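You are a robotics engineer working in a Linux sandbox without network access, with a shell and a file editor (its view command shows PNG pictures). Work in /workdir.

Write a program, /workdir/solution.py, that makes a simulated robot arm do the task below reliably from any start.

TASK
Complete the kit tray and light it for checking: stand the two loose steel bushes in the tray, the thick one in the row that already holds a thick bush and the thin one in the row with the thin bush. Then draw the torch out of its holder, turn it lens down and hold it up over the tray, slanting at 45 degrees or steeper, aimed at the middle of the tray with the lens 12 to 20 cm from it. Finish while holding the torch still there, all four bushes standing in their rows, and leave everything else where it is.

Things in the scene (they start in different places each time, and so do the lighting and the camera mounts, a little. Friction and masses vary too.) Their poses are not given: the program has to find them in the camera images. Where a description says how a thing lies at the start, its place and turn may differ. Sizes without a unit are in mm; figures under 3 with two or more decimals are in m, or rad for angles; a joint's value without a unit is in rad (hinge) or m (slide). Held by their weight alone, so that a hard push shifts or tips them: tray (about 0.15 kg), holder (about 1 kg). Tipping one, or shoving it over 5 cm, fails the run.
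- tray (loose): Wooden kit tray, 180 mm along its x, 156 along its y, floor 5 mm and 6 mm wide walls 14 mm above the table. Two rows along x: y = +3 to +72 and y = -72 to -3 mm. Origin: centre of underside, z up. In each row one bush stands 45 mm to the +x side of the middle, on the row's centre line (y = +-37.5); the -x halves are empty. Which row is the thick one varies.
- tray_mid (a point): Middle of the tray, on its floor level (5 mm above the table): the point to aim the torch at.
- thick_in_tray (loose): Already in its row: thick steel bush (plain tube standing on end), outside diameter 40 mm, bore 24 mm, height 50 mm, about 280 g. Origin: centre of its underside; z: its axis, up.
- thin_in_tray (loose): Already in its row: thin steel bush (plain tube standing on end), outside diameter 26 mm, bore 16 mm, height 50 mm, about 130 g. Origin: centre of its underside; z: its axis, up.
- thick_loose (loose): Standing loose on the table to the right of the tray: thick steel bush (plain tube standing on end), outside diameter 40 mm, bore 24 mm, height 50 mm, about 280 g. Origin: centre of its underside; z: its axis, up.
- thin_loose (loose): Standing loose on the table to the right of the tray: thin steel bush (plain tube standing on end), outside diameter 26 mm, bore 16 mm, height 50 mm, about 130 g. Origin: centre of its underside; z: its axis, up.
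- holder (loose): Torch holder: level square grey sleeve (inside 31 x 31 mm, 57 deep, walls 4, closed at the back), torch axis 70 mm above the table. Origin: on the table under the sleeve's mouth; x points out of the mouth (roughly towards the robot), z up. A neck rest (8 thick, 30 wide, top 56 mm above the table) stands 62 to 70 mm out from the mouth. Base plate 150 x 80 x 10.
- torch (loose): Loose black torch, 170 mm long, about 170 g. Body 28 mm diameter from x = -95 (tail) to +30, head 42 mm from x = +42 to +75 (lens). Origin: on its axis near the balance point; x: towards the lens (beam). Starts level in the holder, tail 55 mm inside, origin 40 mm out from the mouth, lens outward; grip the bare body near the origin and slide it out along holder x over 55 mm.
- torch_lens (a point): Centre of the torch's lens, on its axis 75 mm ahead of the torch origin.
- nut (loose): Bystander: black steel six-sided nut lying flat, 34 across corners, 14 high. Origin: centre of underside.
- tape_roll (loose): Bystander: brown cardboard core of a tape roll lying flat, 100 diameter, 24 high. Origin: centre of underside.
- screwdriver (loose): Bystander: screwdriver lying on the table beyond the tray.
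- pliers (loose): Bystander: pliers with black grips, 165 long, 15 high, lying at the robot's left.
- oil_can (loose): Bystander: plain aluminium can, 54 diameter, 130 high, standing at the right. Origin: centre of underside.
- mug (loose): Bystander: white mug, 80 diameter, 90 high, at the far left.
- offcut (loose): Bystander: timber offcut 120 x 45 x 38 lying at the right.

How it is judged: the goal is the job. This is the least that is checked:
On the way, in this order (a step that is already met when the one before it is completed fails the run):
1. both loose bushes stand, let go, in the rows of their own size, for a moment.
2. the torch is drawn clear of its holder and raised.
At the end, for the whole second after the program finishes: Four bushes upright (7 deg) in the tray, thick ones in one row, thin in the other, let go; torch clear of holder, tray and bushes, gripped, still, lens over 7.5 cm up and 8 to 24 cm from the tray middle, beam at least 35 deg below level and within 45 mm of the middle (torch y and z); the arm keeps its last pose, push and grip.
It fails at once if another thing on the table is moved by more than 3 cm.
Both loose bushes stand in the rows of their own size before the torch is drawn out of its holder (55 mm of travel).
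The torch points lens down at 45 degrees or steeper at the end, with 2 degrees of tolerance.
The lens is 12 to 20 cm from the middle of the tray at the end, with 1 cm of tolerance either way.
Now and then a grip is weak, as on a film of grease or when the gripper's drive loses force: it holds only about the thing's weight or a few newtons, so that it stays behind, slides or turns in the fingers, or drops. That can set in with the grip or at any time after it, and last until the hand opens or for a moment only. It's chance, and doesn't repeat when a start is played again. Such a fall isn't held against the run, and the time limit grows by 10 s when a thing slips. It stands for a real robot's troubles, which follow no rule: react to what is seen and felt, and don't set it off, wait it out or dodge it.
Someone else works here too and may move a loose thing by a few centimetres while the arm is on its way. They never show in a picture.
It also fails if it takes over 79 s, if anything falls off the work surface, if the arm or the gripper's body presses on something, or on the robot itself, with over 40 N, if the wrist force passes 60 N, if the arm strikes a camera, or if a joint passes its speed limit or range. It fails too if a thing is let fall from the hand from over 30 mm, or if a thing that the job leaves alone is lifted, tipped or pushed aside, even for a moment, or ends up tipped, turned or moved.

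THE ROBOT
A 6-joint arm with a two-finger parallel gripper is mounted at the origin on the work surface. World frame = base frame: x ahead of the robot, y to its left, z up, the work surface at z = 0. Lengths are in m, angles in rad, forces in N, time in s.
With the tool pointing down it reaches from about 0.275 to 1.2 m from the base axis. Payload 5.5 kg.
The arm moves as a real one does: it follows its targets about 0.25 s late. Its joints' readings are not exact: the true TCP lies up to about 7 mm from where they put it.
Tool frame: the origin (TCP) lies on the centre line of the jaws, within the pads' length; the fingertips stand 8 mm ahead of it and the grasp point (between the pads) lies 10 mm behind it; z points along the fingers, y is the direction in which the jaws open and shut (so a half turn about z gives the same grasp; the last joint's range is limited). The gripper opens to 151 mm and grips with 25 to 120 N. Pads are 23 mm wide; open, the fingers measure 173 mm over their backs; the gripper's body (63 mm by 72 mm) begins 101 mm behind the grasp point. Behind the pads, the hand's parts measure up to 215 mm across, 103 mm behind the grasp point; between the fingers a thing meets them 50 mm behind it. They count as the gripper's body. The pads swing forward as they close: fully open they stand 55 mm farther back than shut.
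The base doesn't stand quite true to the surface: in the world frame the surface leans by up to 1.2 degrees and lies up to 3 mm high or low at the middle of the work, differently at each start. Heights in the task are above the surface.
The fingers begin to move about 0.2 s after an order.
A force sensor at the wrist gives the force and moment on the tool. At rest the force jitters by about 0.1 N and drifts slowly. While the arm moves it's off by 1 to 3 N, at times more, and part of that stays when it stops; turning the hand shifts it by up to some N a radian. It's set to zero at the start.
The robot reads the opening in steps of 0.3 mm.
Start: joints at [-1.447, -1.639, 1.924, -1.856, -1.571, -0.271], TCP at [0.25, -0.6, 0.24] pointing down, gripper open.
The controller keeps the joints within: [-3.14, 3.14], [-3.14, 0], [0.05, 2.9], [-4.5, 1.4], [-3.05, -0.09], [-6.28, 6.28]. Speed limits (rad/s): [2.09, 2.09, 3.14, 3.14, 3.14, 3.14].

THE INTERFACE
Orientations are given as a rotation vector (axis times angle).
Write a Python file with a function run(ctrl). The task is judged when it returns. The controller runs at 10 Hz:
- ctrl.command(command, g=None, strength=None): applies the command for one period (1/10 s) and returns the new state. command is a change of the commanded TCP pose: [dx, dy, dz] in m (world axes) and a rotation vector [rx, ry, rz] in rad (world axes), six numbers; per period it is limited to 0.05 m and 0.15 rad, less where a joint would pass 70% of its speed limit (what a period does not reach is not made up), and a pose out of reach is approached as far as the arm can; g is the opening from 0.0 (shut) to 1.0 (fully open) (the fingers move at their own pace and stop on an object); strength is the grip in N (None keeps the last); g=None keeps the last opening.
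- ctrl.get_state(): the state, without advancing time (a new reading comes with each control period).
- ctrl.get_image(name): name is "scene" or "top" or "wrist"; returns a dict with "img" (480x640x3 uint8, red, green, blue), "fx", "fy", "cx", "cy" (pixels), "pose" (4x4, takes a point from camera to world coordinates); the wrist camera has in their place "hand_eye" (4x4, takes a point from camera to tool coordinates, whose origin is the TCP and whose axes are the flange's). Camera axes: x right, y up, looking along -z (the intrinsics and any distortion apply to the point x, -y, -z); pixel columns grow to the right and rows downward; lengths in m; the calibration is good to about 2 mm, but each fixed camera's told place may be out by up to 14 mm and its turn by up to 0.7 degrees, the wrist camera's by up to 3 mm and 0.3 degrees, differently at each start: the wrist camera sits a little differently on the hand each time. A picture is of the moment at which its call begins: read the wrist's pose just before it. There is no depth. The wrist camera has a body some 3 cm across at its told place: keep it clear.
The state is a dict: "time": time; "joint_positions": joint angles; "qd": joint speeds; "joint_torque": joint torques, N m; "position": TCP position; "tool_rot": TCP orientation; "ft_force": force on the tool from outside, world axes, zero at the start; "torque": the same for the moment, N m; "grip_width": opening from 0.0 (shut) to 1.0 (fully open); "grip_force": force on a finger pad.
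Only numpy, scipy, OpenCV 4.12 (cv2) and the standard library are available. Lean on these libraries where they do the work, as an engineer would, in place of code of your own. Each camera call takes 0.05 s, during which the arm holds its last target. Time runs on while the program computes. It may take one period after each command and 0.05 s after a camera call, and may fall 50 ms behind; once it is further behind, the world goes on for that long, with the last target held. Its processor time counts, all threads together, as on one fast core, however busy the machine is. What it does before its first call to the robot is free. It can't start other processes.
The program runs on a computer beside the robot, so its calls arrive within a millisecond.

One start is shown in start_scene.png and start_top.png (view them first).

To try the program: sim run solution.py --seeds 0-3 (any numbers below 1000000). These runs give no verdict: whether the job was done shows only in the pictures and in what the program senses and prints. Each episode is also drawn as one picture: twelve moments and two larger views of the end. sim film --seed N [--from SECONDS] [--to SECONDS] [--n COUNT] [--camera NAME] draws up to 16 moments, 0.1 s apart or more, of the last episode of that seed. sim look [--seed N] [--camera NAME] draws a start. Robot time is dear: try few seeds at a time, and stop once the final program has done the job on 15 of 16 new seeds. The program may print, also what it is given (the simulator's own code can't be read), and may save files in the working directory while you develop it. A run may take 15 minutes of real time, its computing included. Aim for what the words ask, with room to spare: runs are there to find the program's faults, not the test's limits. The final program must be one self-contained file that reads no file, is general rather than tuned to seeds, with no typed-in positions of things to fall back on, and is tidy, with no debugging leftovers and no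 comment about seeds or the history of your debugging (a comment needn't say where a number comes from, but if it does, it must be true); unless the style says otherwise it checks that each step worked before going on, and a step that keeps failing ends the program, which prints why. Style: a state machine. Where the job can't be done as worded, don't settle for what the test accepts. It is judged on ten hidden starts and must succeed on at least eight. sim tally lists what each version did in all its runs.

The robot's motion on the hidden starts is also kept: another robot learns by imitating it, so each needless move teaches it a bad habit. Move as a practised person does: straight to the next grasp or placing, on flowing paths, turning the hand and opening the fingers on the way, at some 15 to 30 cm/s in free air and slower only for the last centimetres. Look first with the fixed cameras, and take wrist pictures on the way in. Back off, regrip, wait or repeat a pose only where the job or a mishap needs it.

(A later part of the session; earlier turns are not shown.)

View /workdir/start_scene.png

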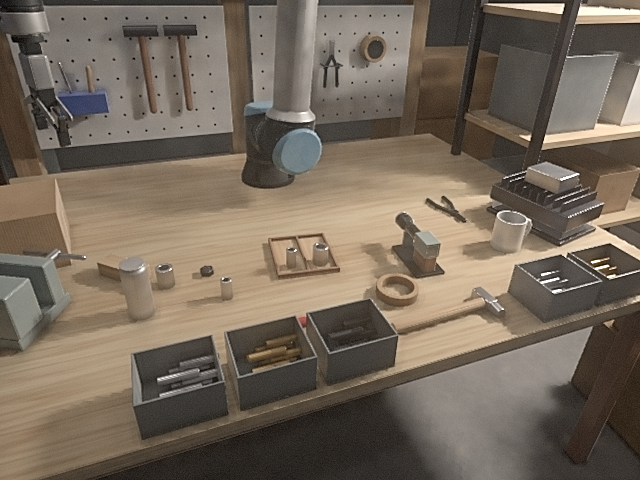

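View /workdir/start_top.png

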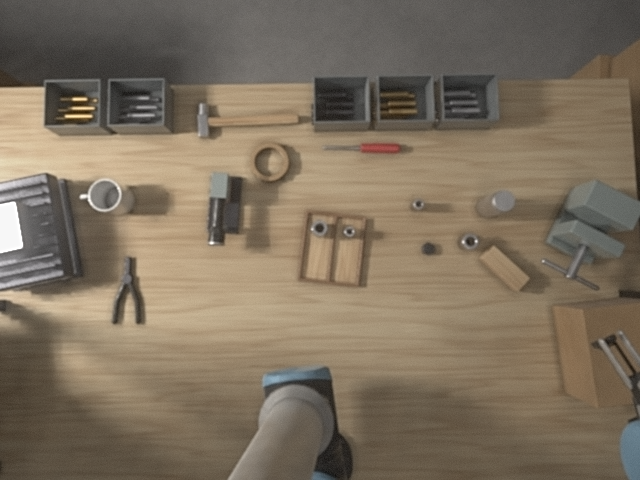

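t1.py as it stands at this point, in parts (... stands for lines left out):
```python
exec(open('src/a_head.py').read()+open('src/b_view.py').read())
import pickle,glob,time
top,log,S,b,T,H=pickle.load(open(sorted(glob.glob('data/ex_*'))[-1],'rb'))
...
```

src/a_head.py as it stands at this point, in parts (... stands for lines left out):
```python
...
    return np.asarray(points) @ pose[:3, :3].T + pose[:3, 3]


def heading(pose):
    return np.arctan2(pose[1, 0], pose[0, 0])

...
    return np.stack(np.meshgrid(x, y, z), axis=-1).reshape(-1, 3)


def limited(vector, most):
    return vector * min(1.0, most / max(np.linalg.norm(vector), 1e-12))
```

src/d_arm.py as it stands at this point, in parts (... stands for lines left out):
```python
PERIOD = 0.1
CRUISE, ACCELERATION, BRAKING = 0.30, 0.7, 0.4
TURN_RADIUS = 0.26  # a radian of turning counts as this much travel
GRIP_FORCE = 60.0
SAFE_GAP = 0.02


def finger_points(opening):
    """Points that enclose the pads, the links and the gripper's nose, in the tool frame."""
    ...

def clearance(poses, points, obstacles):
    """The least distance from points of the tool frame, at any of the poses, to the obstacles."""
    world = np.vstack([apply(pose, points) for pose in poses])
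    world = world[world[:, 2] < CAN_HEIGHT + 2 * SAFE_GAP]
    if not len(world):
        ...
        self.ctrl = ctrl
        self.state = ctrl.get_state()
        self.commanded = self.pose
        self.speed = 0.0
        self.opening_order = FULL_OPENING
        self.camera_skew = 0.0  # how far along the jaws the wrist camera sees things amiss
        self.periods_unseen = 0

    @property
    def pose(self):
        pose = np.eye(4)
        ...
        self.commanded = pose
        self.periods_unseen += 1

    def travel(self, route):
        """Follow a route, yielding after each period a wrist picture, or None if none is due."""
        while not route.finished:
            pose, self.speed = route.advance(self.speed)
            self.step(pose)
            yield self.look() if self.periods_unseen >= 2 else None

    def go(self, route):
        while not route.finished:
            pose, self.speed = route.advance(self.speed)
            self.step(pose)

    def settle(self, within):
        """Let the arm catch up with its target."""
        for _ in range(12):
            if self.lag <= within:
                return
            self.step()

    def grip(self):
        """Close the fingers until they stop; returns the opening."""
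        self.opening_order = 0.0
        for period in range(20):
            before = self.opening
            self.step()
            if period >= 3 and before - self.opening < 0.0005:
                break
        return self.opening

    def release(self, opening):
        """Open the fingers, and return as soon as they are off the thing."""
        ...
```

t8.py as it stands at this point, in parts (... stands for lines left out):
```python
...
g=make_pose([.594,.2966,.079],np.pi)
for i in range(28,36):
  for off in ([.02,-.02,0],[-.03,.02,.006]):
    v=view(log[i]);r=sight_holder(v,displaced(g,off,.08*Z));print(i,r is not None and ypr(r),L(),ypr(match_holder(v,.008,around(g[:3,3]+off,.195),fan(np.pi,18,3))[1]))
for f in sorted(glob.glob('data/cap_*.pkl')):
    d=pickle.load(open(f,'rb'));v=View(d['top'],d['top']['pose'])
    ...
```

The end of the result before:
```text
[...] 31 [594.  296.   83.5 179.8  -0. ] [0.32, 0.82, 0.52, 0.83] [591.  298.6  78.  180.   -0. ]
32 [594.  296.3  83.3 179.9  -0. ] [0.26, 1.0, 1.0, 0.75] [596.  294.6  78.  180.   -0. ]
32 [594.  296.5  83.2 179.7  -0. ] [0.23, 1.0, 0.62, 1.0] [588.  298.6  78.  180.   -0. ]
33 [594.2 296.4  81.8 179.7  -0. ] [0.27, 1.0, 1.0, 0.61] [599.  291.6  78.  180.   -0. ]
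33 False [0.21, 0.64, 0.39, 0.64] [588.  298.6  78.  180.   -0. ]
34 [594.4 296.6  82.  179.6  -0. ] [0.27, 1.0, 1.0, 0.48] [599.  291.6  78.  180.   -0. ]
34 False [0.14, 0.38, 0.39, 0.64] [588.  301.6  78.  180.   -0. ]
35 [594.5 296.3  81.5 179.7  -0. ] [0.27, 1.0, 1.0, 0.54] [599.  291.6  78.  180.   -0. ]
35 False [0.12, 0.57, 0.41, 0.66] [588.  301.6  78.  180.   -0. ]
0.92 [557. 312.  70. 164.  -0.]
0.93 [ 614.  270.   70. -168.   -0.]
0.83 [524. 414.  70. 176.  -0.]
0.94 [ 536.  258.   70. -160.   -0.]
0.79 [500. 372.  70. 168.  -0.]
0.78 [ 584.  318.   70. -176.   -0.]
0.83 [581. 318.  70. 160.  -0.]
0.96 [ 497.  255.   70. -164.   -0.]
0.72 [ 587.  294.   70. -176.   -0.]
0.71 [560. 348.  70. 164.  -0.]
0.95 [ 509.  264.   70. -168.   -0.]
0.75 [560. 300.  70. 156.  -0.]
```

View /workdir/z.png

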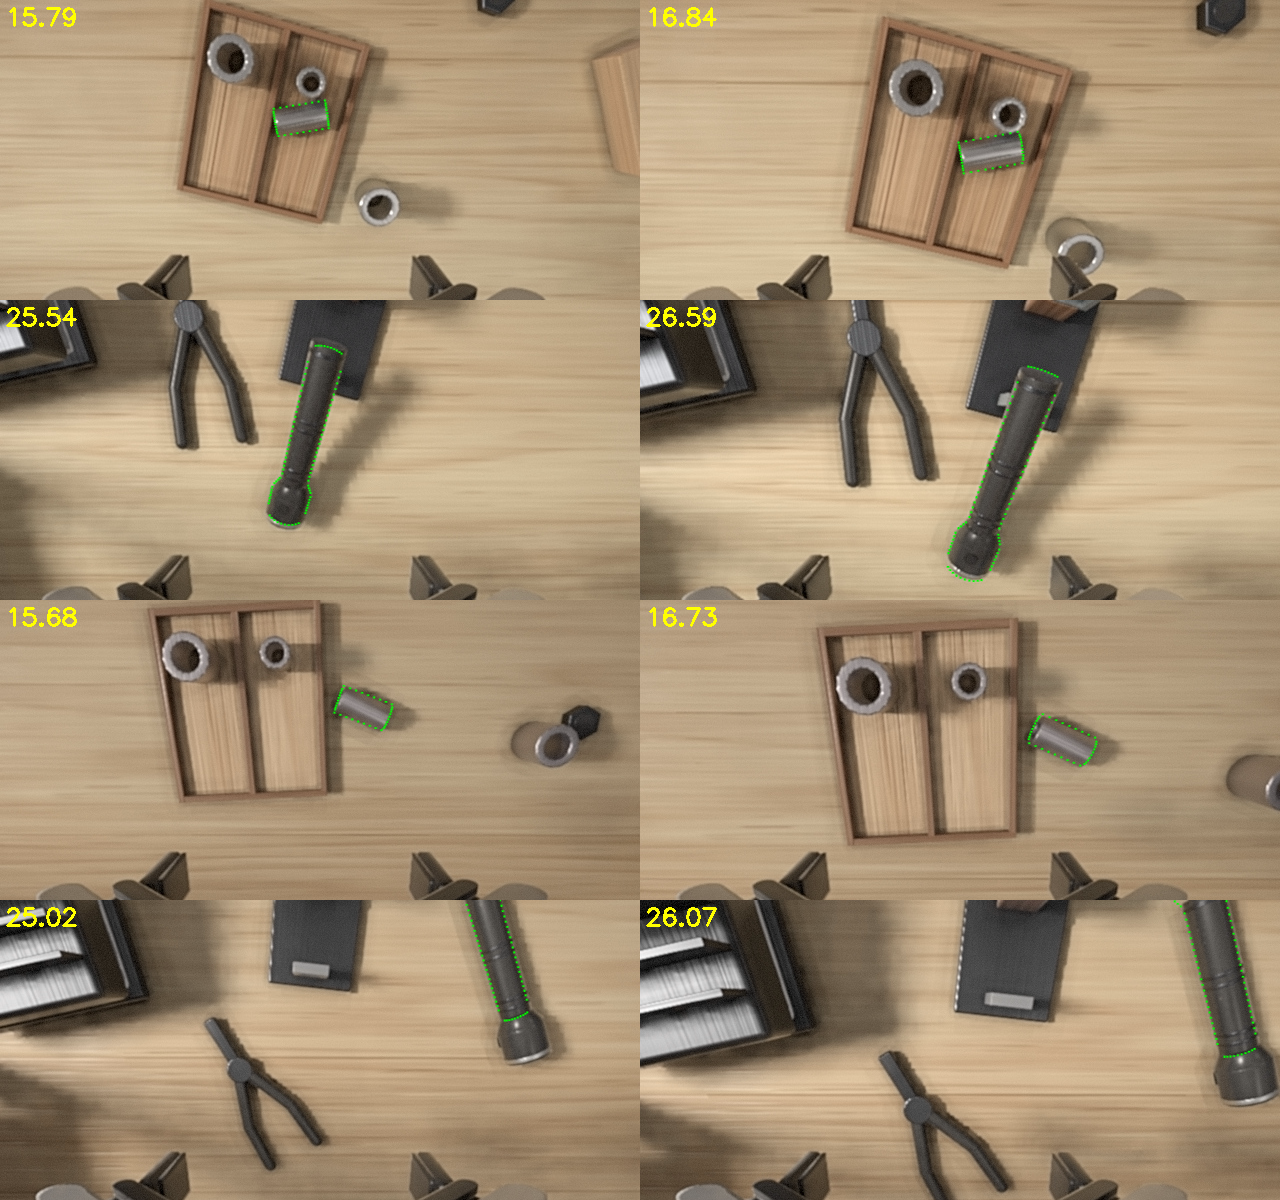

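```bash
cd /workdir; python3 - <<'E'
s=open('src/c_things.py').read()
a=s.index("def fit_holder("); b=s.index("def torch_contrast(")
s=s[:a]+'''def holder_outline(view, seated, with_torch):
    """What can be seen of the sleeve's top face and of the seated torch's head."""
    glow, trim = 0.0005, 0.003  # the bright face shows a little large
    a, b, w, h = SLEEVE_BACK - glow, SLEEVE_MOUTH + glow, SLEEVE_HALF + glow, SLEEVE_HALF
    edges = [straight_edge([a + trim, w, h], [b - trim, w, h], Y, 16),
             straight_edge([a + trim, -w, h], [b - trim, -w, h], -Y, 16),
             straight_edge([a, trim - w, h], [a, w - trim, h], -X, 10),
             straight_edge([b, trim - w, h], [b, w - trim, h], X, 14)]
    if with_torch:
        edges.append(torch_outline(view, seated, head_only=True))
    return in_sight(view, seated, join(*edges))


def fit_holder(view, seated, with_torch=True):
    """The holder's pose, given as the seated torch's, close to the one given, or None."""
    edges = holder_outline(view, seated, with_torch)
    pose, support = fit_edges(view, edges, lambda v: displaced(seated, v[:3], v[3] * Z),
                              [0.02, 0.02, 0.01, 0.1], (5, 4, 3))
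    return pose if support > 0.8 and len(edges[0]) >= 45 else None


def search_holder(view, seated):
    """The holder's pose within some centimetres of the one given, or None."""
    _, rough = match_holder(view, seated[2, 3] - TORCH_AXIS_HEIGHT, around(seated[:3, 3], 0.195),
                            fan(heading(seated), 18, 3))
    points, _, outward = holder_outline(view, rough, True)
    if len(points) < 45:
        return None
    steps = np.arange(-0.012, 0.0121, 0.002)
    starts = np.concatenate([shifted_copies(displaced(rough, 0, turn * Z), steps, steps)
                             for turn in fan(0.0, 3, 3)])
    inside, outside = (view.sample(apply_each(starts, points + side * 0.0015 * outward))
                       for side in (-1, 1))
    step = np.hypot(2 * (outside - inside)[..., WARM], (outside - inside)[..., BRIGHT])
    return fit_holder(view, starts[np.argmax(np.minimum(step, 0.3).mean(axis=1))])


'''+s[b:]
s=s.replace("view, in_sight(view, torch, torch_outline(view, torch)),","view, torch_outline(view, torch),")
a=s.index("            shifts = box_points"); b=s.index("        starts = np.concatenate(starts)")
s=s[:a]+'''            starts.append(shifted_copies(make_pose(origin, yaw + flip, pitch),
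                                         np.linspace(-0.06, 0.06, 25), np.linspace(-0.006, 0.006, 5)))
'''+s[b:]
s=s.replace("    poses = np.array(poses)\n","")
s=s.replace('''    starts = [place(torch, (0.0, 0.0, tilt)) @ make_pose([slide, 0.0, lift])
              for tilt in fan(0.0, 48, 6) for slide in np.arange(-0.04, 0.095, 0.008)
              for lift in np.linspace(-0.018, 0.018, 7)]
''','''    slips = box_points(np.arange(-0.05, 0.1, 0.005), [0.0], np.linspace(-0.03, 0.03, 16))
    tilted = np.array([place(torch, (0.0, 0.0, tilt)) for tilt in fan(0.0, 50, 5)])
    starts = np.repeat(tilted, len(slips), axis=0)
    starts[:, :3, 3] = apply_each(tilted, slips).reshape(-1, 3)
''')
s=s.replace("    return pose if support > 0.6 else None","    return pose if support > 0.68 else None")
open('src/c_things.py','w').write(s)
s=open('src/a_head.py').read()
s=s.replace("def heading(",'''def apply_each(poses, points):
    """The points under each of many poses."""
    return points @ poses[:, :3, :3].transpose(0, 2, 1) + poses[:, None, :3, 3]


def heading(''')
s=s.replace("def limited(",'''def shifted_copies(pose, ahead, aside):
    """Copies of a pose on a level grid of offsets along and across its heading."""
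    offsets = box_points(ahead, aside, [0.0])
    copies = np.tile(pose, (len(offsets), 1, 1))
    copies[:, :3, 3] = apply(make_pose(pose[:3, 3], heading(pose)), offsets)
    return copies


def limited(''')
open('src/a_head.py','w').write(s)
s=open('src/d_arm.py').read()
s=s.replace("GRIP_FORCE = 60.0","GRIP_FORCE = 40.0")
s=s.replace("world = np.vstack([apply(pose, points) for pose in poses])","world = apply_each(np.array(poses), points).reshape(-1, 3)")
s=s.replace('''    def grip(self):
        """Close the fingers until they stop; returns the opening."""
        self.opening_order = 0.0
        for period in range(20):
            before = self.opening
            self.step()
            if period >= 3 and before - self.opening < 0.0005:
                break
        return self.opening
''','''    def halt(self):
        """Stop where the arm now is, rather than at the target that it lags behind."""
        for _ in range(2):
            self.step(displaced(self.commanded,
                                limited(0.6 * (self.pose[:3, 3] - self.commanded[:3, 3]), 0.02)))
        self.speed = 0.0

    def lower_to_touch(self, pace, depth):
        """Go down by pace each period, at most by depth; returns whether the load touched."""
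        floor = self.commanded[2, 3] - depth
        free = min(self.force[2], 2.0)
        while self.force[2] < free + 4.0:
            if self.commanded[2, 3] <= floor:
                return False
            free = min(free + 0.3, 0.5 * (free + self.force[2]))
            self.step(displaced(self.commanded, -pace * Z))
        self.commanded_to_height(self.pose[2, 3])
        return True

    def commanded_to_height(self, height):
        self.step(displaced(self.commanded, (height - self.commanded[2, 3]) * Z))

    def grip(self):
        """Close the fingers until they press or stop."""
        self.opening_order = 0.0
        for period in range(20):
            before = self.opening
            self.step()
            stalled = period >= 5 and before - self.opening < 0.0005
            if stalled or self.state["grip_force"] > 0.8 * GRIP_FORCE:
                return

    def holds(self, radius):
        """Whether the fingers stand as on a round thing of that radius; the pads give a little."""
        return -0.008 < self.opening - 2 * radius < 0.004

    @property
    def grips_firmly(self):
        return self.state["grip_force"] > 0.4 * GRIP_FORCE
''').replace('''        self.commanded_to_height(self.pose[2, 3])
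        return True

    def commanded_to_height(self, height):
        self.step(displaced(self.commanded, (height - self.commanded[2, 3]) * Z))
''','''        self.step(displaced(self.commanded, (self.pose[2, 3] - self.commanded[2, 3]) * Z))
        return True
''')
s=s.replace('''    def go(self, route):
        while not route.finished:
            pose, self.speed = route.advance(self.speed)
            self.step(pose)
''','''    def go(self, route):
        """Follow a route without looking, and come to rest."""
        while not route.finished:
            pose, self.speed = route.advance(self.speed)
            self.step(pose)
        self.settle(0.002)

    def wait(self, periods):
        for _ in range(periods):
            self.step()
''')
s=s.replace('''        for _ in range(12):
            if self.lag <= within:
                return
            self.step()
''','''        self.speed = 0.0
        for _ in range(12):
            if self.lag <= within:
                return
            self.step()
''')
open('src/d_arm.py','w').write(s)
E
cat > src/e_job.py <<'E'

# ---------------------------------------------------------------- the job

BUSH_GRIP_DEPTH = 0.023  # of the TCP below a standing bush's top
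RIGHTING_LEAN = np.pi / 4  # the hand leans so either way to stand a fallen bush up
SET_DOWN_GAP = 0.005  # the last part of setting down, done by touch
DRAW_SPEED = 0.11
BEAM_SLANT, LENS_RANGE = np.radians(56), 0.16
MAX_RETRIES = 3


class State(Enum):
    SURVEY = auto()
    CHOOSE = auto()
    REACH_BUSH = auto()
    GRIP_BUSH = auto()
    CARRY_BUSH = auto()
    SET_DOWN = auto()
    REACH_TORCH = auto()
    GRIP_TORCH = auto()
    DRAW_TORCH = auto()
    AIM_TORCH = auto()
    CHECK_AIM = auto()
    DONE = auto()
    # These are entered only after a mishap.
    FIND_BUSH = auto()
    INSPECT_TRAY = auto()
    FIND_TORCH = auto()
    LAY_TORCH_DOWN = auto()


@dataclass(eq=False)
class Bush:
    """A bush still to be seated. The track is its top's centre, or its middle if it lies."""
    size: str
    track: Track
    lying_yaw: float | None = None

    @property
    def radius(self):
        return BUSH_RADII[self.size][1]

    @property
    def lying(self):
        return self.lying_yaw is not None


class Job:
    """The state machine: each state is the method of its name and returns the next state."""

    def __init__(self, ctrl):
        self.arm = Arm(ctrl)
        self.retries = Counter()
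        self.tray = None  # its pose
        self.rows = {}  # size: y of its row in the tray
        self.filled = {(size, SEAT_X) for size in BUSH_RADII}  # seats, as (size, x in the tray)
        self.seated = {}  # size: track of the bush that stood in the tray from the start
        self.tray_disturbed = False
        self.tray_from_scene = None  # the tray as the scene camera saw it, and its pose then
        self.loose = []
        self.bush = None  # the one in work
        self.seat = None  # where it goes
        self.holder = None  # the pose of the torch when seated in it
        self.torch = None  # its pose when not in the hand, None if it is lost
        self.torch_seated = True
        self.torch_grip_lift = 0.0
        self.held = None  # the pose of the thing in the hand, in the tool frame
        self.lost_at = None
        self.bystanders = None
        self.surveyed = {}  # name: (x, y) by the top camera
        self.offsets = {"none": np.zeros(2)}  # name: what the wrist camera added to that

    def run(self):
        state = State.SURVEY
        while state is not State.DONE:
            if state is not State.CHOOSE:
                self.say(state.name)
            state = getattr(self, state.name.lower())()

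    def say(self, text):
        print(f"{self.arm.state['time']:5.1f} s  {text}")

    def retry(self, trouble, state):
        """Note a step that failed and go to the state that mends it, unless it keeps failing."""
        self.retries[trouble] += 1
        if self.retries[trouble] > MAX_RETRIES:
            raise JobFailed(f"{trouble}, {self.retries[trouble]} times")
        self.say(trouble)
        return state

    # ------------------------------------------------------------ what is known of the bench

    @property
    def surface(self):
        return self.tray[2, 3]

    @property
    def survey_error(self):
        """What to add to the top camera's places; a median, as a thing may have been moved."""
        return np.r_[np.median(list(self.offsets.values()), axis=0), 0.0]

    def note_offset(self, name, position):
        if name in self.surveyed:
            self.offsets[name] = position[:2] - self.surveyed[name]

    def seat_top(self, size, x):
        """Where the top of a bush is when it stands on a seat."""
        return apply(self.tray, [x, self.rows[size], TRAY_FLOOR + BUSH_HEIGHT])

    def is_seated(self, top):
        return any(distance(top[:2], self.seat_top(*seat)[:2]) < 0.015 for seat in self.filled)

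    def obstacles(self, holder=True):
        """Everything that stands on the bench, except the bush in work."""
        bushes = [self.seat_top(*seat)[:2] for seat in self.filled]
        bushes += [bush.track.position[:2] for bush in self.loose if bush is not self.bush]
        parts = [self.bystanders + np.r_[self.survey_error, 0.0], columns(bushes, 0.02, 0.055)]
        if holder:
            reach = 0.06 if self.torch_seated else 0.03
            line = apply(self.holder, np.outer(np.linspace(-0.09, reach, 7), X))
            parts.append(columns(line[:, :2], 0.025, 0.092))
        return np.vstack(parts) + [0.0, 0.0, 0.0, self.surface]

    def see_tray(self, view):
        """Update the tray's pose from a wrist picture; returns whether the tray was seen."""
        if not view.shows(self.tray[:3, 3], 30):
            return False
        score, walls = match_tray(view, self.surface, around(self.tray[:3, 3], 0.18),
                                  fan(heading(self.tray), 15, 3), 0.003, shade=0.2)
        if score < 0.4:
            return False
        self.tray = walls
        tops = {size: sight_standing(view, size, self.seat_top(size, SEAT_X), 0.012)
                for size in BUSH_RADII}
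        if all(tops.values()):
            # The two bushes that came with the tray fix it more exactly than its walls do.
            for size, found in tops.items():
                self.seated[size].update(found[0], view.eye)
            thick, thin = (self.seated[size].position for size in ("thick", "thin"))
            across = (thick - thin) * np.sign(self.rows["thick"])
            tray = make_pose((thick + thin) / 2, np.arctan2(-across[0], across[1]))
            tray = tray @ make_pose([-SEAT_X, 0.0, -TRAY_FLOOR - BUSH_HEIGHT])
            self.tray[2, 3] = tray[2, 3]
            if distance(tray[:3, 3], walls[:3, 3]) < 0.004:
                self.tray = tray
        self.note_offset("tray", self.tray[:3, 3])
        return True

    def tray_in_scene(self, view):
        """The tray's pose by the scene camera, or None."""
        score, tray = match_tray(view, self.surface, around(self.tray[:3, 3], 0.2),
                                 fan(heading(self.tray), 12, 3), 0.003)
        return tray if score > 0.33 else None

    # ------------------------------------------------------------ shared moves

    def rise_needed(self):
        """The straight rise that takes the fingers clear of whatever they stand around."""
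        return 0.04 if self.arm.commanded[2, 3] < self.surface + 0.11 else 0.0

    def easiest(self, poses, opening, preferred_yaw):
        """Of several hand poses, the one with room for the hand, good reach and little turning."""
        points, obstacles = hand_points(opening), self.obstacles()
        now = heading(self.arm.commanded)

        def cost(pose):
            wrist = apply(pose, -WRIST_LENGTH * Z)
            cramped = max(0.0, 0.33 - np.hypot(*wrist[:2])) + max(0.0, abs(wrist[1]) - 0.58)
            wound_up = abs(now + wrap(heading(pose) - now)) > 3.3
            return (100 * max(0.0, 0.024 - clearance([pose], points, obstacles)) + 40 * cramped
                    + 3 * wound_up + 0.3 * abs(wrap(heading(pose) - preferred_yaw)))

        return min(poses, key=cost)

    def reach(self, route, opening, entry, sight, gently=False):
        """Follow a route to a grasp, correcting it by sight(view); returns whether it arrived.

        The hand goes the last entry metres only if the thing is in sight and lined up.
        """
        arm = self.arm
        free_height = arm.commanded[2, 3] + 0.9 * self.rise_needed()
        unseen, waited = np.inf, 0
        for view in arm.travel(route):
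            if arm.pose[2, 3] >= free_height - 0.01 or route.left < entry + 0.08:
                arm.opening_order = opening
            if view:
                goal = sight(view)
                unseen = unseen + 1 if goal is None else 0
                route.goal = route.goal if goal is None else goal
            amiss = np.linalg.norm(route.uncorrected[:2]) + 0.05 * np.linalg.norm(route.untwisted)
            if route.left > entry - 1e-6:
                route.stop_short = entry if unseen > 1 or amiss > 0.006 else 0.0
                waited += route.waiting
                if waited > 15:
                    return False
            elif amiss > 0.012:
                return False
            if gently and route.left < 0.045:
                route.speed_limit = 0.03
            if arm.force[2] > 10 and route.left < entry:
                arm.halt()
                return arm.pose[2, 3] - route.goal[2, 3] < 0.007
        return True

    def look_down_on(self, place, height=0.2):
        """Bring the wrist camera over a place, which then shows clear of the fingers."""
        arm = self.arm
        yaw = np.clip(heading(arm.commanded), -1.0, 1.0)
        goal = hand_pose([*place[:2], self.surface + height], yaw) @ make_pose(-0.07 * X)
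        radius = np.hypot(*goal[:2, 3])
        goal[:2, 3] *= np.clip(radius, 0.3, 0.9) / radius
        here = arm.commanded[:3, 3]
        arm.go(Route(arm.commanded, [[*here[:2], max(here[2], goal[2, 3])]], goal, 0.05))

    def vantages(self, place):
        """Move from one viewpoint to the next about a place, yielding the spot looked at."""
        for offset in ((0, 0), (0.14, 0), (-0.13, 0), (0, 0.22), (0, -0.22), (0.26, 0)):
            spot = np.r_[np.clip(place[:2] + offset, WORK_AREA[0], WORK_AREA[1] - 0.08), 0.0]
            self.look_down_on(spot)
            yield spot

    def note_fall(self, position):
        self.lost_at = position
        self.tray_disturbed |= distance(position[:2], self.tray[:2, 3]) < 0.17

    # ------------------------------------------------------------ planning

    def survey(self):
        """Find the tray, the bushes, the holder and the bystanders in the top picture."""
        view = self.arm.look_fixed("top")
        score, self.tray = match_tray(view, 0.0, WORK_AREA * [1, 0.65], fan(0.0, 44, 4), 0.003)
        if score < 0.35:
            return self.retry("the tray is not in the top picture", State.SURVEY)
        left = np.array([[WORK_AREA[0, 0], 0.0], WORK_AREA[1] + 0.04])
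        score, self.holder = match_holder(view, 0.0, left, fan(np.pi, 48, 4))
        if score < 0.45:
            return self.retry("the torch holder is not in the top picture", State.SURVEY)
        self.torch = self.holder

        def thickness(y):
            seat = apply(self.tray, [SEAT_X, y, 0.0])
            return ring_scores(Plan(view, 0.055, around(seat, 0.02), 0.002), "thick").max()

        thick_row = max((ROW_Y, -ROW_Y), key=thickness)
        self.rows = {"thick": thick_row, "thin": -thick_row}
        self.seated = {size: Track(self.seat_top(size, SEAT_X)) for size in BUSH_RADII}

        plan = Plan(view, BUSH_HEIGHT, [WORK_AREA[0] + [0.02, 0.09], [0.76, self.tray[1, 3]]], 0.002)
        self.loose = []
        for size in BUSH_RADII:
            for score, xy in plan.peaks(ring_scores(plan, size), 8, 0.03):
                in_tray = np.all(np.abs(apply(np.linalg.inv(self.tray), [*xy, 0])[:2]) < TRAY_HALF)
                taken = any(distance(xy, bush.track.position[:2]) < 0.03 for bush in self.loose)
                if score > 0.12 and not in_tray and not taken:
                    self.loose.append(Bush(size, Track([*xy, BUSH_HEIGHT])))
                    self.surveyed[size] = xy
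                    break
            else:
                return self.retry(f"the loose {size} bush is not in the top picture", State.SURVEY)

        self.surveyed.update(tray=self.tray[:2, 3].copy(), holder=self.holder[:2, 3].copy())
        tops = [track.position for track in (*self.seated.values(), *(b.track for b in self.loose))]
        self.bystanders = map_bystanders(view, self.tray, self.holder, tops)
        self.lost_at = self.tray[:3, 3] - 0.2 * Y
        return State.CHOOSE

    def choose(self):
        """Decide what is next: the nearest bush that is needed, and then the torch."""
        if self.tray_disturbed:
            return State.INSPECT_TRAY
        empty = [seat for seat in product(BUSH_RADII, (-SEAT_X, SEAT_X)) if seat not in self.filled]
        if not empty:
            self.bush = None
            return State.FIND_TORCH if self.torch is None else State.REACH_TORCH
        choices = [(bush, seat) for bush in self.loose for seat in empty if seat[0] == bush.size]
        if not choices:
            self.seat = empty[0]
            return State.FIND_BUSH
        self.bush, self.seat = min(
            choices, key=lambda c: distance(c[0].track.position, self.arm.commanded[:3, 3]))
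        return State.REACH_BUSH

    # ------------------------------------------------------------ the bushes

    def bush_grasp(self, yaw):
        """The hand's pose for the bush in work, and that bush's top in the tool frame."""
        bush, position = self.bush, self.bush.track.position
        if not bush.lying:
            hand = hand_pose(position - BUSH_GRIP_DEPTH * Z, yaw)
            return hand, np.linalg.inv(hand) @ make_pose(position, yaw)
        # Held so, it comes upright when the hand leans as far the other way.
        yaw = yaw + wrap(2 * (bush.lying_yaw - yaw)) / 2
        top = make_pose(position, yaw, -np.pi / 2) @ make_pose(BUSH_HEIGHT / 2 * Z)
        clear_of_bench = max(0.0, 0.018 - bush.radius)
        hand = hand_pose(apply(top, -0.022 * Z) + clear_of_bench * Z, yaw, -RIGHTING_LEAN)
        return hand, np.linalg.inv(hand) @ top

    def reach_bush(self):
        arm, bush = self.arm, self.bush
        opening = 2 * bush.radius + (0.016 if bush.lying else 0.028)
        if bush.size in self.surveyed and bush.size not in self.offsets:
            bush.track = Track(np.r_[self.surveyed[bush.size], self.surface + BUSH_HEIGHT]
                               + self.survey_error)

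        def best_yaw(preferred):
            yaws = bush.lying_yaw + np.array([0, np.pi]) if bush.lying else fan(preferred, 90, 10)
            return heading(self.easiest([self.bush_grasp(y)[0] for y in yaws], opening, preferred))

        low = arm.commanded[2, 3] < self.surface + 0.2
        yaw = best_yaw(heading(arm.commanded if low and not bush.lying else self.tray))
        planned_at = bush.track.position

        def sight(view):
            nonlocal yaw, planned_at
            if bush.lying:
                pose = sight_lying(view, bush.size, bush.track.position, 0.02,
                                   fan(bush.lying_yaw, 12, 12))
                if pose is not None and route.left > 0.05:
                    bush.track.update(pose[:3, 3], view.eye)
                    bush.lying_yaw = heading(pose)
                return self.bush_grasp(yaw)[0]
            tops = [top for top in sight_standing(view, bush.size, bush.track.position, 0.075)
                    if not self.is_seated(top)]
            if not tops:
                return None
            bush.track.update(tops[0], view.eye)
            self.note_offset(bush.size, bush.track.position)
            if distance(bush.track.position, planned_at) > 0.012 and route.left > 0.05:
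                yaw, planned_at = best_yaw(yaw), bush.track.position
            return self.bush_grasp(yaw)[0]

        route = arch(arm.commanded, self.bush_grasp(yaw)[0], self.rise_needed(), 0.055,
                     hand_points(opening), self.obstacles())
        if not self.reach(route, opening, 0.045, sight, gently=bush.lying):
            self.forget_bush(bush.track.position)
            return self.retry(f"the hand did not get to the {bush.size} bush", State.FIND_BUSH)
        hand, top = self.bush_grasp(yaw)
        self.held = np.linalg.inv(arm.commanded) @ hand @ top
        return State.GRIP_BUSH

    def forget_bush(self, last_place):
        self.loose.remove(self.bush)
        self.surveyed.pop(self.bush.size, None)
        self.lost_at = last_place

    def grip_bush(self):
        arm, bush = self.arm, self.bush
        arm.settle(0.002 if bush.lying else 0.012)
        arm.grip()
        if not arm.holds(bush.radius):
            arm.release(2 * bush.radius + 0.02)
            self.forget_bush(bush.track.position)
            return self.retry(f"the fingers missed the {bush.size} bush", State.FIND_BUSH)
        if not arm.grips_firmly:
            arm.release(2 * bush.radius + 0.01)
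            return self.retry(f"the grip on the {bush.size} bush is weak", State.GRIP_BUSH)
        if not bush.lying:
            # The jaws centre the bush, so any offset seen along them is the camera's.
            top = sight_held_bush(arm.look(), bush.size, arm.pose @ self.held)
            if top is not None:
                seen = apply(np.linalg.inv(arm.pose), top[:3, 3])
                arm.camera_skew += np.clip(seen[1], -0.004, 0.004)
                self.held[2, 3] = np.clip(seen[2], self.held[2, 3] - 0.003, self.held[2, 3] + 0.003)
        return State.CARRY_BUSH

    def carry_bush(self):
        arm, bush = self.arm, self.bush

        def placing(yaw):
            top = make_pose(self.seat_top(*self.seat) + SET_DOWN_GAP * Z, yaw)
            return top @ np.linalg.inv(self.held)

        if "tray" not in self.offsets:
            self.tray[:2, 3] = self.surveyed["tray"] + self.survey_error[:2]
        yaws = fan(heading(self.tray), 120 if bush.lying else 30, 15)
        yaw = heading(self.easiest([placing(y) for y in yaws], 2 * bush.radius + 0.02,
                                   heading(self.tray if bush.lying else arm.commanded)))
        rim = circle(8)[0] * bush.radius
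        load = apply(self.held, np.vstack([rim, rim - BUSH_HEIGHT * Z]))
        route = arch(arm.commanded, placing(yaw), 0.05 if bush.lying else 0.03, 0.03,
                     np.vstack([hand_points(2 * bush.radius), load]), self.obstacles())
        seen, waited = bush.lying, 0
        for view in arm.travel(route):
            if not arm.holds(bush.radius):
                return self.lose_bush()
            if view and not bush.lying:
                top = sight_held_bush(view, bush.size, arm.pose @ self.held)
                slide = 0.0 if top is None else (np.linalg.inv(arm.pose) @ top - self.held)[2, 3]
                if slide > 0.004:
                    self.say(f"the bush slid {1000 * slide:.0f} mm in the fingers")
                    self.held[2, 3] += slide
                seen |= self.see_tray(view)
                route.goal = placing(yaw)
            if route.left > 0.025 - 1e-6:
                route.stop_short = 0.0 if seen and np.linalg.norm(route.uncorrected) < 0.006 else 0.025
                waited += route.waiting
                if waited > 20:
                    raise JobFailed("the wrist camera does not find the tray")
            elif arm.force[2] > 8:
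                break
        return State.SET_DOWN

    def lose_bush(self):
        arm, bush = self.arm, self.bush
        position = arm.pose[:3, 3]
        self.forget_bush(position)
        if distance(position[:2], bush.track.position[:2]) > 0.02:
            self.note_fall(position)
        arm.opening_order = 2 * bush.radius + 0.028
        arm.halt()
        return self.retry(f"the {bush.size} bush slipped out of the fingers", State.FIND_BUSH)

    def set_down(self):
        arm, bush = self.arm, self.bush
        arm.lower_to_touch(0.0012, SET_DOWN_GAP + 0.009)
        arm.release(2 * bush.radius + 0.022)
        self.forget_bush(self.seat_top(*self.seat))
        tray = self.tray_in_scene(arm.look_fixed("scene"))
        if tray is not None:
            self.tray_from_scene = tray, self.tray.copy()
        if bush.lying:
            self.tray_disturbed = True
            return State.CHOOSE
        for _ in range(3):
            if sight_standing(arm.look(), bush.size, self.seat_top(*self.seat), 0.012):
                self.filled.add(self.seat)
                return State.CHOOSE
            arm.step()
        self.tray_disturbed = True
        return self.retry(f"the {bush.size} bush is not seen on its seat", State.CHOOSE)

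    def find_bush(self):
        """Look for a bush that was lost, first from where the hand is, and let it come to rest."""
        arm, size = self.arm, self.seat[0]

        def search(near, reach):
            view = arm.look()
            self.see_tray(view)
            for top in sight_standing(view, size, np.r_[near[:2], self.surface + BUSH_HEIGHT], reach):
                if not self.is_seated(top):
                    bush = Bush(size, Track(top))
                    bush.track.update(top, view.eye)
                    return bush
            middle = np.r_[near[:2], self.surface + BUSH_RADII[size][1] + 0.002]
            pose = sight_lying(view, size, middle, reach, fan(0.0, 84, 12)) if reach > 0.1 else None
            if pose is None or self.is_seated(pose[:3, 3]):
                return None
            return Bush(size, Track(pose[:3, 3], 0.003), heading(pose))

        def at_rest(near, reach):
            bush = search(near, reach)
            for _ in range(8):
                if bush is None:
                    break
                arm.wait(2)
                before, bush = bush, search(bush.track.position, reach)
                if bush and distance(bush.track.position[:2], before.track.position[:2]) < 0.003:
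                    return bush
            return None

        arm.settle(0.003)
        bush = at_rest(self.lost_at, 0.05)
        spots = self.vantages(self.lost_at)
        while bush is None:
            spot = next(spots, None)
            if spot is None:
                raise JobFailed(f"the {size} bush is nowhere to be seen")
            bush = at_rest(spot, 0.24)
        self.loose.append(bush)
        if bush.lying:
            self.note_fall(bush.track.position)
        return State.CHOOSE

    def inspect_tray(self):
        """See which seats hold a standing bush of the right size."""
        arm = self.arm
        self.look_down_on(self.tray[:3, 3], 0.18)
        views = [arm.look(), arm.look()]
        if not any([self.see_tray(view) for view in views]):
            return self.retry("the wrist camera does not find the tray", State.INSPECT_TRAY)
        self.filled = {seat for seat in product(BUSH_RADII, (-SEAT_X, SEAT_X)) if any(
            sight_standing(view, seat[0], self.seat_top(*seat), 0.011) for view in views)}
        self.loose = [b for b in self.loose if b.lying or not self.is_seated(b.track.position)]
        tray = self.tray_in_scene(arm.look_fixed("scene"))
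        self.tray_from_scene = None if tray is None else (tray, self.tray.copy())
        self.tray_disturbed = False
        self.lost_at = self.lost_at if self.torch is None else self.tray[:3, 3]
        self.say(f"{len(self.filled)} bushes stand on their seats")
        return self.retry("the tray had to be checked again", State.CHOOSE)

    # ------------------------------------------------------------ the torch

    def torch_grasp(self):
        """Square on the torch's body with the camera over its tail.

        The TCP is on the axis, so that the fingertips pass above the holder's neck rest.
        """
        return self.torch @ hand_pose(self.torch_grip_lift * Z, np.pi)

    def tail_clearance(self, torch):
        """How far the torch's tail is out of the sleeve; infinite if it is not in line with it."""
        tail = apply(np.linalg.inv(self.holder) @ torch, TORCH_TAIL * X)
        return tail[0] - SLEEVE_MOUTH if np.linalg.norm(tail[1:]) < SLEEVE_HALF else np.inf

    def reach_torch(self):
        arm = self.arm
        if self.torch_seated and "holder" not in self.offsets:
            place = np.r_[self.surveyed["holder"], self.surface + TORCH_AXIS_HEIGHT]
            self.torch = self.holder = make_pose(place + self.survey_error, heading(self.holder))
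        # The track follows the point that the pictures fix best.
        mark = np.array([-0.05, 0.0, 0.015]) if self.torch_seated else np.zeros(3)
        track = Track(apply(self.torch, mark), 0.005)
        in_sleeve = self.tail_clearance(self.torch) < 0

        def sight(view):
            if not view.shows(self.torch[:3, 3]):
                return None
            if self.torch_seated:
                torch = fit_holder(view, self.holder)
                torch = search_holder(view, self.holder) if torch is None else torch
            elif in_sleeve:
                return self.torch_grasp()
            else:
                torch, support = fit_torch(view, self.torch)
                if support < 0.65 or route.left < 0.05:
                    return self.torch_grasp()
            if torch is None:
                return None
            track.update(apply(torch, mark), view.eye)
            self.torch = displaced(torch, track.position - apply(torch, mark))
            if self.torch_seated:
                self.holder = self.torch
                self.note_offset("holder", self.holder[:3, 3])
            return self.torch_grasp()

        opening = 2 * TORCH_BODY_RADIUS + (0.03 if in_sleeve else 0.022)
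        route = arch(arm.commanded, self.torch_grasp(), self.rise_needed(), 0.06,
                     hand_points(opening), self.obstacles(holder=not in_sleeve))
        if self.reach(route, opening, 0.04, sight, gently=not in_sleeve):
            return State.GRIP_TORCH
        self.lost_at = self.torch[:3, 3]
        return self.retry("the hand did not get to the torch", State.FIND_TORCH)

    def grip_torch(self):
        arm = self.arm
        arm.settle(0.006)
        arm.grip()
        self.held = np.linalg.inv(arm.commanded) @ self.torch
        if not arm.holds(TORCH_BODY_RADIUS):
            arm.release(0.055)
            self.lost_at = self.torch[:3, 3]
            return self.retry("the fingers missed the torch", State.FIND_TORCH)
        if not arm.grips_firmly:
            arm.release(0.04)
            return self.retry("the grip on the torch is weak", State.GRIP_TORCH)
        self.torch_seated = False
        return State.DRAW_TORCH if self.tail_clearance(self.torch) < 0.005 else State.AIM_TORCH

    def draw_torch(self):
        """Slide the torch out, watching that it comes with the fingers and the holder does not."""
        arm, gripped = self.arm, self.held
        stripe = torch_stripe(arm.look(), arm.pose @ gripped)
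        out, start = self.holder[:3, 0], arm.commanded
        route = Route(start, [start[:3, 3] + 0.01 * out + 0.001 * Z],
                      displaced(start, 0.16 * out + 0.002 * Z))
        route.speed_limit = DRAW_SPEED
        slide, dragged = 0.0, 0.0
        for view in arm.travel(route):
            if view:
                slide = max(slide, stripe_slide(stripe, torch_stripe(view, arm.pose @ gripped)))
                self.held = gripped @ make_pose(-slide * X)
                holder = fit_holder(view, self.holder, with_torch=False)
                if holder is not None:
                    dragged += (holder - self.holder)[:3, 3] @ out
                    self.holder = displaced(self.holder, (holder - self.holder)[:3, 3] @ out * out)
            clear = self.tail_clearance(arm.pose @ self.held)
            slipping = slide > 0.004 or not arm.holds(TORCH_BODY_RADIUS) or not arm.grips_firmly
            snagged = dragged > 0.005 or arm.force @ out < -12
            if snagged or (slipping and clear < -0.015):
                return self.leave_torch_in_holder(snagged)
            if clear > -0.003:
                return State.AIM_TORCH
        raise JobFailed("the torch does not come out of its holder")

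    def leave_torch_in_holder(self, snagged):
        """Let go for a new grip, with the torch far enough in to lie steady."""
        arm = self.arm
        arm.halt()
        excess = self.tail_clearance(arm.commanded @ self.held) + 0.03
        if excess > 0:
            route = Route(arm.commanded, [], displaced(arm.commanded, -excess * self.holder[:3, 0]))
            route.speed_limit = DRAW_SPEED / 2
            arm.go(route)
        arm.release(0.058)
        self.lost_at, self.torch = self.holder[:3, 3], None
        self.torch_grip_lift += 0.002 * snagged
        return self.retry("the holder came along with the torch" if snagged
                          else "the torch stayed behind in its holder", State.FIND_TORCH)

    def aim_pose(self, yaw):
        """The hand's pose that shines the torch on the middle of the tray, heading as yaw."""
        beam = make_pose(apply(self.tray, TRAY_FLOOR * Z), yaw, BEAM_SLANT)
        return beam @ make_pose(-(LENS_RANGE + TORCH_LENS) * X) @ np.linalg.inv(self.held)

    def aim_torch(self):
        """Raise the torch and swing it towards the tray, tipping it down on the way."""
        arm = self.arm
        here, torch = arm.commanded[:3, 3], arm.commanded @ self.held
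        # Half-way between pointing at the robot and across it, as a hand that comes from the holder.
        towards = self.tray[:2, 3] - self.holder[:2, 3]
        goal = self.aim_pose(np.pi + 0.6 * wrap(np.arctan2(towards[1], towards[0]) - np.pi))
        if arm.speed:
            ahead = here + 0.015 * torch[:3, 0]
            route = Route(arm.commanded, [ahead, ahead + 0.12 * Z], goal, 0.05)
        else:
            above = [*here[:2], max(here[2] + 0.1, goal[2, 3])]
            route = Route(arm.commanded, [here + 0.05 * Z, above], goal, 0.09)
        while not route.finished:
            arm.advance(route)
            if not arm.holds(TORCH_BODY_RADIUS) and arm.opening < 2 * TORCH_BODY_RADIUS:
                return self.lose_torch()
        return State.CHECK_AIM

    def lose_torch(self):
        arm = self.arm
        self.note_fall(arm.pose[:3, 3])
        self.torch = None
        arm.opening_order = 0.055
        arm.halt()
        return self.retry("the torch slipped out of the fingers", State.FIND_TORCH)

    def check_aim(self):
        """Measure the torch against the tray from the side, and see that it keeps still."""
        arm = self.arm
        arm.settle(0.001)
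        sightings = []
        for pause in (3, 0):
            view = arm.look_fixed("scene")
            sightings.append(sight_held_torch(view, arm.pose @ self.held))
            arm.wait(pause)
        if arm.opening < 2 * TORCH_BODY_RADIUS - 0.008:
            return self.lose_torch()
        if any(torch is None for torch in sightings):
            return self.retry("the torch is not seen in the hand", State.LAY_TORCH_DOWN)
        before, torch = (apply(pose, np.outer([TORCH_TAIL, TORCH_LENS], X)) for pose in sightings)
        if not arm.grips_firmly or np.linalg.norm(torch - before, axis=1).max() > 0.004:
            return self.retry("the torch does not keep still in the fingers", State.LAY_TORCH_DOWN)

        # The scene camera's own error is what it adds to the tray, as the wrist camera saw it.
        torch, expected = sightings[-1], arm.pose @ self.held
        tray = self.tray_in_scene(view)
        if tray is not None and self.tray_from_scene:
            seen, known = self.tray_from_scene
            if distance(tray[:2, 3], seen[:2, 3]) > 0.012:
                self.tray[:2, 3] = known[:2, 3] + tray[:2, 3] - seen[:2, 3]
            error = seen[:3, 3] - known[:3, 3]
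            ray, normal = torch[:3, 3] - view.eye, expected[:3, 1]
            torch = displaced(torch, ray * (error @ normal) / (ray @ normal) - error)
        middle = apply(np.linalg.inv(torch), apply(self.tray, TRAY_FLOOR * Z)) - TORCH_LENS * X
        slant, span, miss = np.arcsin(-torch[2, 0]), np.linalg.norm(middle), np.hypot(*middle[1:])
        self.say(f"slant {np.degrees(slant):.0f} deg, lens {100 * span:.1f} cm from the tray's "
                 f"middle, beam {1000 * miss:.0f} mm off it")
        if abs(slant - BEAM_SLANT) < np.radians(6) and abs(span - LENS_RANGE) < 0.022 and miss < 0.025:
            return State.DONE

        self.held = np.linalg.inv(arm.pose) @ torch
        goal = self.aim_pose(heading(torch))
        if goal[2, 2] > -np.cos(np.radians(78)):
            return self.retry("the torch has turned too far in the fingers", State.LAY_TORCH_DOWN)
        arm.go(Route(arm.commanded, [], goal))
        return self.retry("the aim had to be corrected", State.CHECK_AIM)

    def lay_torch_down(self):
        """Put a badly held torch on a free part of the bench, to take it up afresh."""
        arm = self.arm
        tray = apply(self.tray, box_points([-0.06, 0, 0.06], [-0.05, 0.05], [0.0]))
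        obstacles = np.vstack([self.obstacles(), columns(tray[:, :2], 0.04, 0.055)])
        yaw = heading(arm.commanded @ self.held)
        footprint = box_points(np.linspace(-0.11, 0.11, 9), [-0.04, 0.04], [0.0])
        spots = [make_pose([x, y, self.surface], yaw)
                 for x, y in product(np.arange(0.34, 0.66, 0.03), np.arange(-0.3, 0.45, 0.04))]
        spot = min(spots, key=lambda pose: distance(pose[:2, 3], arm.commanded[:2, 3])
                   + 30 * max(0.0, 0.03 - clearance([pose], footprint, obstacles)))
        # With the hand upright, a torch that has turned in the fingers touches with one end first.
        goal = hand_pose(spot[:3, 3], yaw + np.pi)
        ends = apply(goal @ self.held, np.outer([TORCH_TAIL, TORCH_LENS], X))
        goal[2, 3] += self.surface - ends[:, 2].min() + TORCH_HEAD_RADIUS + 0.035
        here = arm.commanded[:3, 3]
        route = Route(arm.commanded, [[*goal[:2, 3], max(here[2], goal[2, 3] + 0.08)]], goal, 0, 0.04)
        while not route.finished:
            arm.advance(route)
            if arm.opening < 2 * TORCH_BODY_RADIUS - 0.008:
                return self.lose_torch()
        arm.settle(0.004)
        arm.lower_to_touch(0.0025, arm.commanded[2, 3] - self.surface - 0.016)
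        arm.release(0.055)
        self.lost_at, self.torch = spot[:3, 3], None
        return State.FIND_TORCH

    def find_torch(self):
        """Look for the torch, in its holder or about the place where it was lost."""
        arm = self.arm

        def search(near):
            view = arm.look()
            if self.torch_seated:
                return search_holder(view, self.holder)
            holder = fit_holder(view, self.holder, with_torch=False)
            if holder is not None:
                self.holder = displaced(holder, (self.holder - holder)[2, 3] * Z)
            torch = sight_half_drawn_torch(view, self.holder)
            surface = self.holder[2, 3] - TORCH_AXIS_HEIGHT
            return sight_fallen_torch(view, surface, near, 0.22) if torch is None else torch

        for spot in self.vantages(self.lost_at):
            torch = search(spot)
            for _ in range(8):
                if torch is None:
                    break
                arm.wait(2)
                before, torch = torch, search(spot)
                if torch is not None and distance(torch[:2, 3], before[:2, 3]) < 0.005:
                    self.torch = torch
                    if self.torch_seated:
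                        self.holder = torch
                        self.note_offset("holder", torch[:3, 3])
                    elif self.tail_clearance(torch) > 0:
                        self.note_fall(torch[:3, 3])
                    return State.CHOOSE
        raise JobFailed("the torch is nowhere to be seen")


def run(ctrl):
    job = Job(ctrl)
    try:
        job.run()
        job.say("DONE")
    except JobFailed as failure:
        job.say(f"STOPPED: {failure}")
E
python3 - <<'E'
s=open('/workdir/src/d_arm.py').read()
s=s.replace('''            pose, self.speed = route.advance(self.speed)
            self.step(pose)
''','''            self.advance(route)
''').replace('''    def travel(self, route):''','''    def advance(self, route):
        pose, self.speed = route.advance(self.speed)
        self.step(pose)

    def travel(self, route):''').replace("SAFE_GAP = 0.02\n","SAFE_GAP = 0.02\nWRIST_LENGTH = 0.39  # from the TCP back to the wrist's centre\n")
open('/workdir/src/d_arm.py','w').write(s)
s=open('/workdir/src/c_things.py').read()
s=s.replace('''def sight_held_torch(''','''def sight_half_drawn_torch(view, seated):
    """The pose of a torch whose tail is still in the sleeve, or None."""
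    fits = []
    for drawn in np.arange(0.0, 0.051, 0.005):
        start = seated @ make_pose(drawn * X)
        fits.append(fit_edges(view, torch_outline(view, start, head_only=True),
                              lambda v: start @ make_pose(v), [0.01, 0.002, 0.0005], (5, 3)))
    pose, support = max(fits, key=lambda fit: fit[1])
    return displaced(pose, (seated - pose)[2, 3] * Z) if support > 0.75 else None


def sight_held_torch(''')
open('/workdir/src/c_things.py','w').write(s)
E
sh mk.sh; sed -i 's/sight_holder/search_holder/' t7.py t8.py; sed -i '/print(.stripe/s/, round(fit_holder.*$/)/' t7.py; python3 t7.py | grep -v "^tray\|stripe\|0.018\|thick ly"|cut -c1-150; python3 t8.py | head -16;  sim run dev.py --seeds 2-5
```

```text
4.1 0 [  0.5  -1.6 -24.3] [0.73]
5 0 [  0.5  -1.6 -23.6] [0.72]
5.5 0 [  0.5  -1.6 -23. ] [0.7]
6 0 [  0.5  -1.6 -23.4] [0.77]
10.8 0 [  0.4  -1.5 -22.9] [0.7]
12 0 [  0.4  -1.5 -21.4] [0.53]
12.5 0 [  0.5  -1.9 -21.8] [0.55]
13 0 [  0.4  -1.7 -21.7] [0.56]
15.85 False 19ms []
16.1 False 14ms []
16.35 False 26ms [0.81]
16.6 [ 628.9  248.5   70.7 -166.8   -0. ] 24ms [0.93]
16.85 [ 628.4  248.2   70.8 -166.7   -0. ] 27ms [0.96]
17.1 [ 628.7  248.    71.8 -166.7   -0. ] 24ms [0.98]
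17.35 [ 628.6  248.1   72.1 -166.7   -0. ] 22ms [0.98]
scene [ 7.8  0.  -6.8  0.  -0.3] 36ms [0.81]
scene [ 7.8  0.  -6.8  0.  -0.3] 38ms [0.82]
_866 15.75 [ 482.6 -160.9   18.5  -81.4   -0. ] 111ms [0.82, 0.73, 0.75, 0.52, 0.57, 0.57, 0.32, 0.41, 0.84, 0.91, 0.27, 0.22, 0.19, 0.3, 0.17, 0.59, 
_866 16.8 [ 483.  -160.    20.4  -80.1   -0. ] 106ms [0.77, 0.75, 0.77, 0.73, 0.57, 0.48, 0.32, 0.36, 0.83, 0.86, 0.2, 0.17, 0.19, 0.23, 0.2, 0.75, 0.
_866 25.5 [392.1 393.6  47.3 164.6  27.6] 180ms [0.81, 0.49, 0.52, 0.8, 0.51, 0.56, 0.5, 0.57, 0.74, 0.53]
_866 26.6 [395.4 392.3  48.1 164.6  20.8] 170ms [0.61, 0.82, 0.48, 0.78, 0.34, 0.82, 0.33, 0.43, 0.6, 0.57]
_924 15.65 [ 550.5 -114.3   14.8   70.6   -0. ] 97ms [0.68, 0.7, 0.7, 0.59, 0.48, 0.18, 0.34, 0.36, 0.94, 0.7, 0.19, 0.16, 0.92, 0.3, 0.23, 0.2, 0.28,
_924 16.7 [ 551.  -115.4   10.    67.4   -0. ] 99ms [0.68, 0.73, 0.73, 0.7, 0.18, 0.3, 0.3, 0.41, 0.86, 0.31, 0.11, 0.25, 0.28, 0.17, 0.62, 0.39, 0.22
_924 25.0 [ 485.2  236.5    5.8 -156.2   -2.7] 170ms [0.68, 0.54, 0.7, 0.57, 0.53, 0.77, 0.76, 0.59, 0.51, 0.74]
_924 26.07 [ 485.8  241.3   16.6 -155.    -0.6] 153ms [0.56, 0.71, 0.54, 0.72, 0.57, 0.82, 0.73, 0.57, 0.7, 0.53]
28 False [] [596.  294.6  78.  177.   -0. ]
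28 False [] [591.  298.6  78.  177.   -0. ]
29 [594.5 296.7  79.4 179.9  -0. ] [0.97] [593.  294.6  78.  177.   -0. ]
29 [594.4 296.6  79.7 179.9  -0. ] [0.95] [ 588.   298.6   78.  -177.    -0. ]
30 [594.1 296.4  80.1 179.8  -0. ] [0.97] [596.  294.6  78.  180.   -0. ]
30 [594.1 296.5  80.  179.8  -0. ] [1.0] [ 591.   298.6   78.  -177.    -0. ]
31 [594.1 296.1  82.3 179.8  -0. ] [0.82] [599.  294.6  78.  180.   -0. ]
31 [594.1 296.1  82.4 179.9  -0. ] [0.82] [591.  298.6  78.  180.   -0. ]
32 [594.  296.4  81.4 179.8  -0. ] [1.0] [596.  294.6  78.  180.   -0. ]
32 [594.  296.5  81.5 179.7  -0. ] [1.0] [588.  298.6  78.  180.   -0. ]
33 [594.2 296.5  80.3 179.7  -0. ] [1.0] [599.  291.6  78.  180.   -0. ]
33 [594.2 296.5  80.4 179.7  -0. ] [1.0] [588.  298.6  78.  180.   -0. ]
34 [594.3 296.6  80.6 179.7  -0. ] [1.0] [599.  291.6  78.  180.   -0. ]
34 [594.4 296.6  80.6 179.7  -0. ] [1.0] [588.  301.6  78.  180.   -0. ]
35 [594.4 296.4  80.2 179.7  -0. ] [1.0] [599.  291.6  78.  180.   -0. ]
35 [594.4 296.4  80.2 179.8  -0. ] [1.0] [588.  301.6  78.  180.   -0. ]
seed 2: ran (24.34 s, 0.24 s of it while the program computed)
  peaks (forces smoothed over 0.04 s; joint_speed as a share of its limit): {'wrist_N': 35.34, 'joint_speed': 0.61}; upsets: ['thick_loose was moved 19 mm at 1.9 s']
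  printed:
      0.0 s  SURVEY
      0.0 s  REACH_BUSH
      3.3 s  GRIP_BUSH
      3.7 s  CARRY_BUSH
      5.7 s  SET_DOWN
      7.3 s  REACH_BUSH
      9.7 s  GRIP_BUSH
     10.2 s  CARRY_BUSH
     12.7 s  SET_DOWN
     14.1 s  REACH_TORCH
     17.6 s  GRIP_TORCH
     18.3 s  DRAW_TORCH
     19.3 s  AIM_TORCH
     22.0 s  CHECK_AIM
     22.8 s  slant 57 deg, lens 16.1 cm from the tray's middle, beam 3 mm off it
     22.8 s  DONE
    log data/run_1799214883_866
seed 3: ran (24.25 s, 0.3 s of it while the program computed)
  peaks (forces smoothed over 0.04 s; joint_speed as a share of its limit): {'wrist_N': 35.2, 'joint_speed': 0.51}; upsets: ['thick_loose was moved 25 mm at 1.2 s']
  printed:
      0.0 s  SURVEY
      0.0 s  REACH_BUSH
      3.2 s  GRIP_BUSH
      3.7 s  CARRY_BUSH
      6.9 s  SET_DOWN
      8.2 s  REACH_BUSH
     10.4 s  GRIP_BUSH
     10.9 s  CARRY_BUSH
     12.9 s  SET_DOWN
     14.6 s  REACH_TORCH
     17.8 s  GRIP_TORCH
     18.5 s  DRAW_TORCH
     19.4 s  AIM_TORCH
     21.8 s  CHECK_AIM
     22.6 s  slant 57 deg, lens 15.3 cm from the tray's middle, beam 6 mm off it
     22.6 s  DONE
    log data/run_1799214866_924
seed 4: ran (23.92 s, 0.28 s of it while the program computed)
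  peaks (forces smoothed over 0.04 s; joint_speed as a share of its limit): {'wrist_N': 25.17, 'joint_speed': 0.41}
  printed:
      0.0 s  SURVEY
      0.0 s  REACH_BUSH
      3.1 s  GRIP_BUSH
      3.5 s  CARRY_BUSH
      6.7 s  SET_DOWN
      8.1 s  REACH_BUSH
     10.8 s  GRIP_BUSH
     11.4 s  CARRY_BUSH
     13.9 s  SET_DOWN
     15.2 s  REACH_TORCH
     17.9 s  GRIP_TORCH
     18.6 s  DRAW_TORCH
     19.5 s  AIM_TORCH
     21.5 s  CHECK_AIM
     22.4 s  slant 55 deg, lens 16.1 cm from the tray's middle, beam 5 mm off it
     22.4 s  DONE
    log data/run_1799214869_863
seed 5: ran (26.44 s, 0.29 s of it while the program computed)
  peaks (forces smoothed over 0.04 s; joint_speed as a share of its limit): {'wrist_N': 17.23, 'joint_speed': 0.47}
  printed:
      0.0 s  SURVEY
      0.0 s  REACH_BUSH
      2.9 s  GRIP_BUSH
      3.4 s  CARRY_BUSH
      6.3 s  SET_DOWN
      7.5 s  REACH_BUSH
     10.2 s  GRIP_BUSH
     10.6 s  CARRY_BUSH
     11.1 s  the bush slid 22 mm in the fingers
     11.4 s  the thin bush slipped out of the fingers
     11.4 s  FIND_BUSH
     11.9 s  REACH_BUSH
     13.4 s  GRIP_BUSH
     13.9 s  CARRY_BUSH
     16.3 s  SET_DOWN
     17.9 s  REACH_TORCH
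     20.6 s  GRIP_TORCH
     21.3 s  DRAW_TORCH
     22.2 s  AIM_TORCH
     24.1 s  CHECK_AIM
     24.8 s  slant 57 deg, lens 15.7 cm from the tray's middle, beam 12 mm off it
     24.8 s  DONE
    log data/run_1799214885_947
seed 2 drawn, picture: /workdir/pics/film_21_2.png
seed 3 drawn, picture: /workdir/pics/film_21_3.png
seed 4 drawn, picture: /workdir/pics/film_21_4.png
seed 5 drawn, picture: /workdir/pics/film_21_5.png
4 run
```

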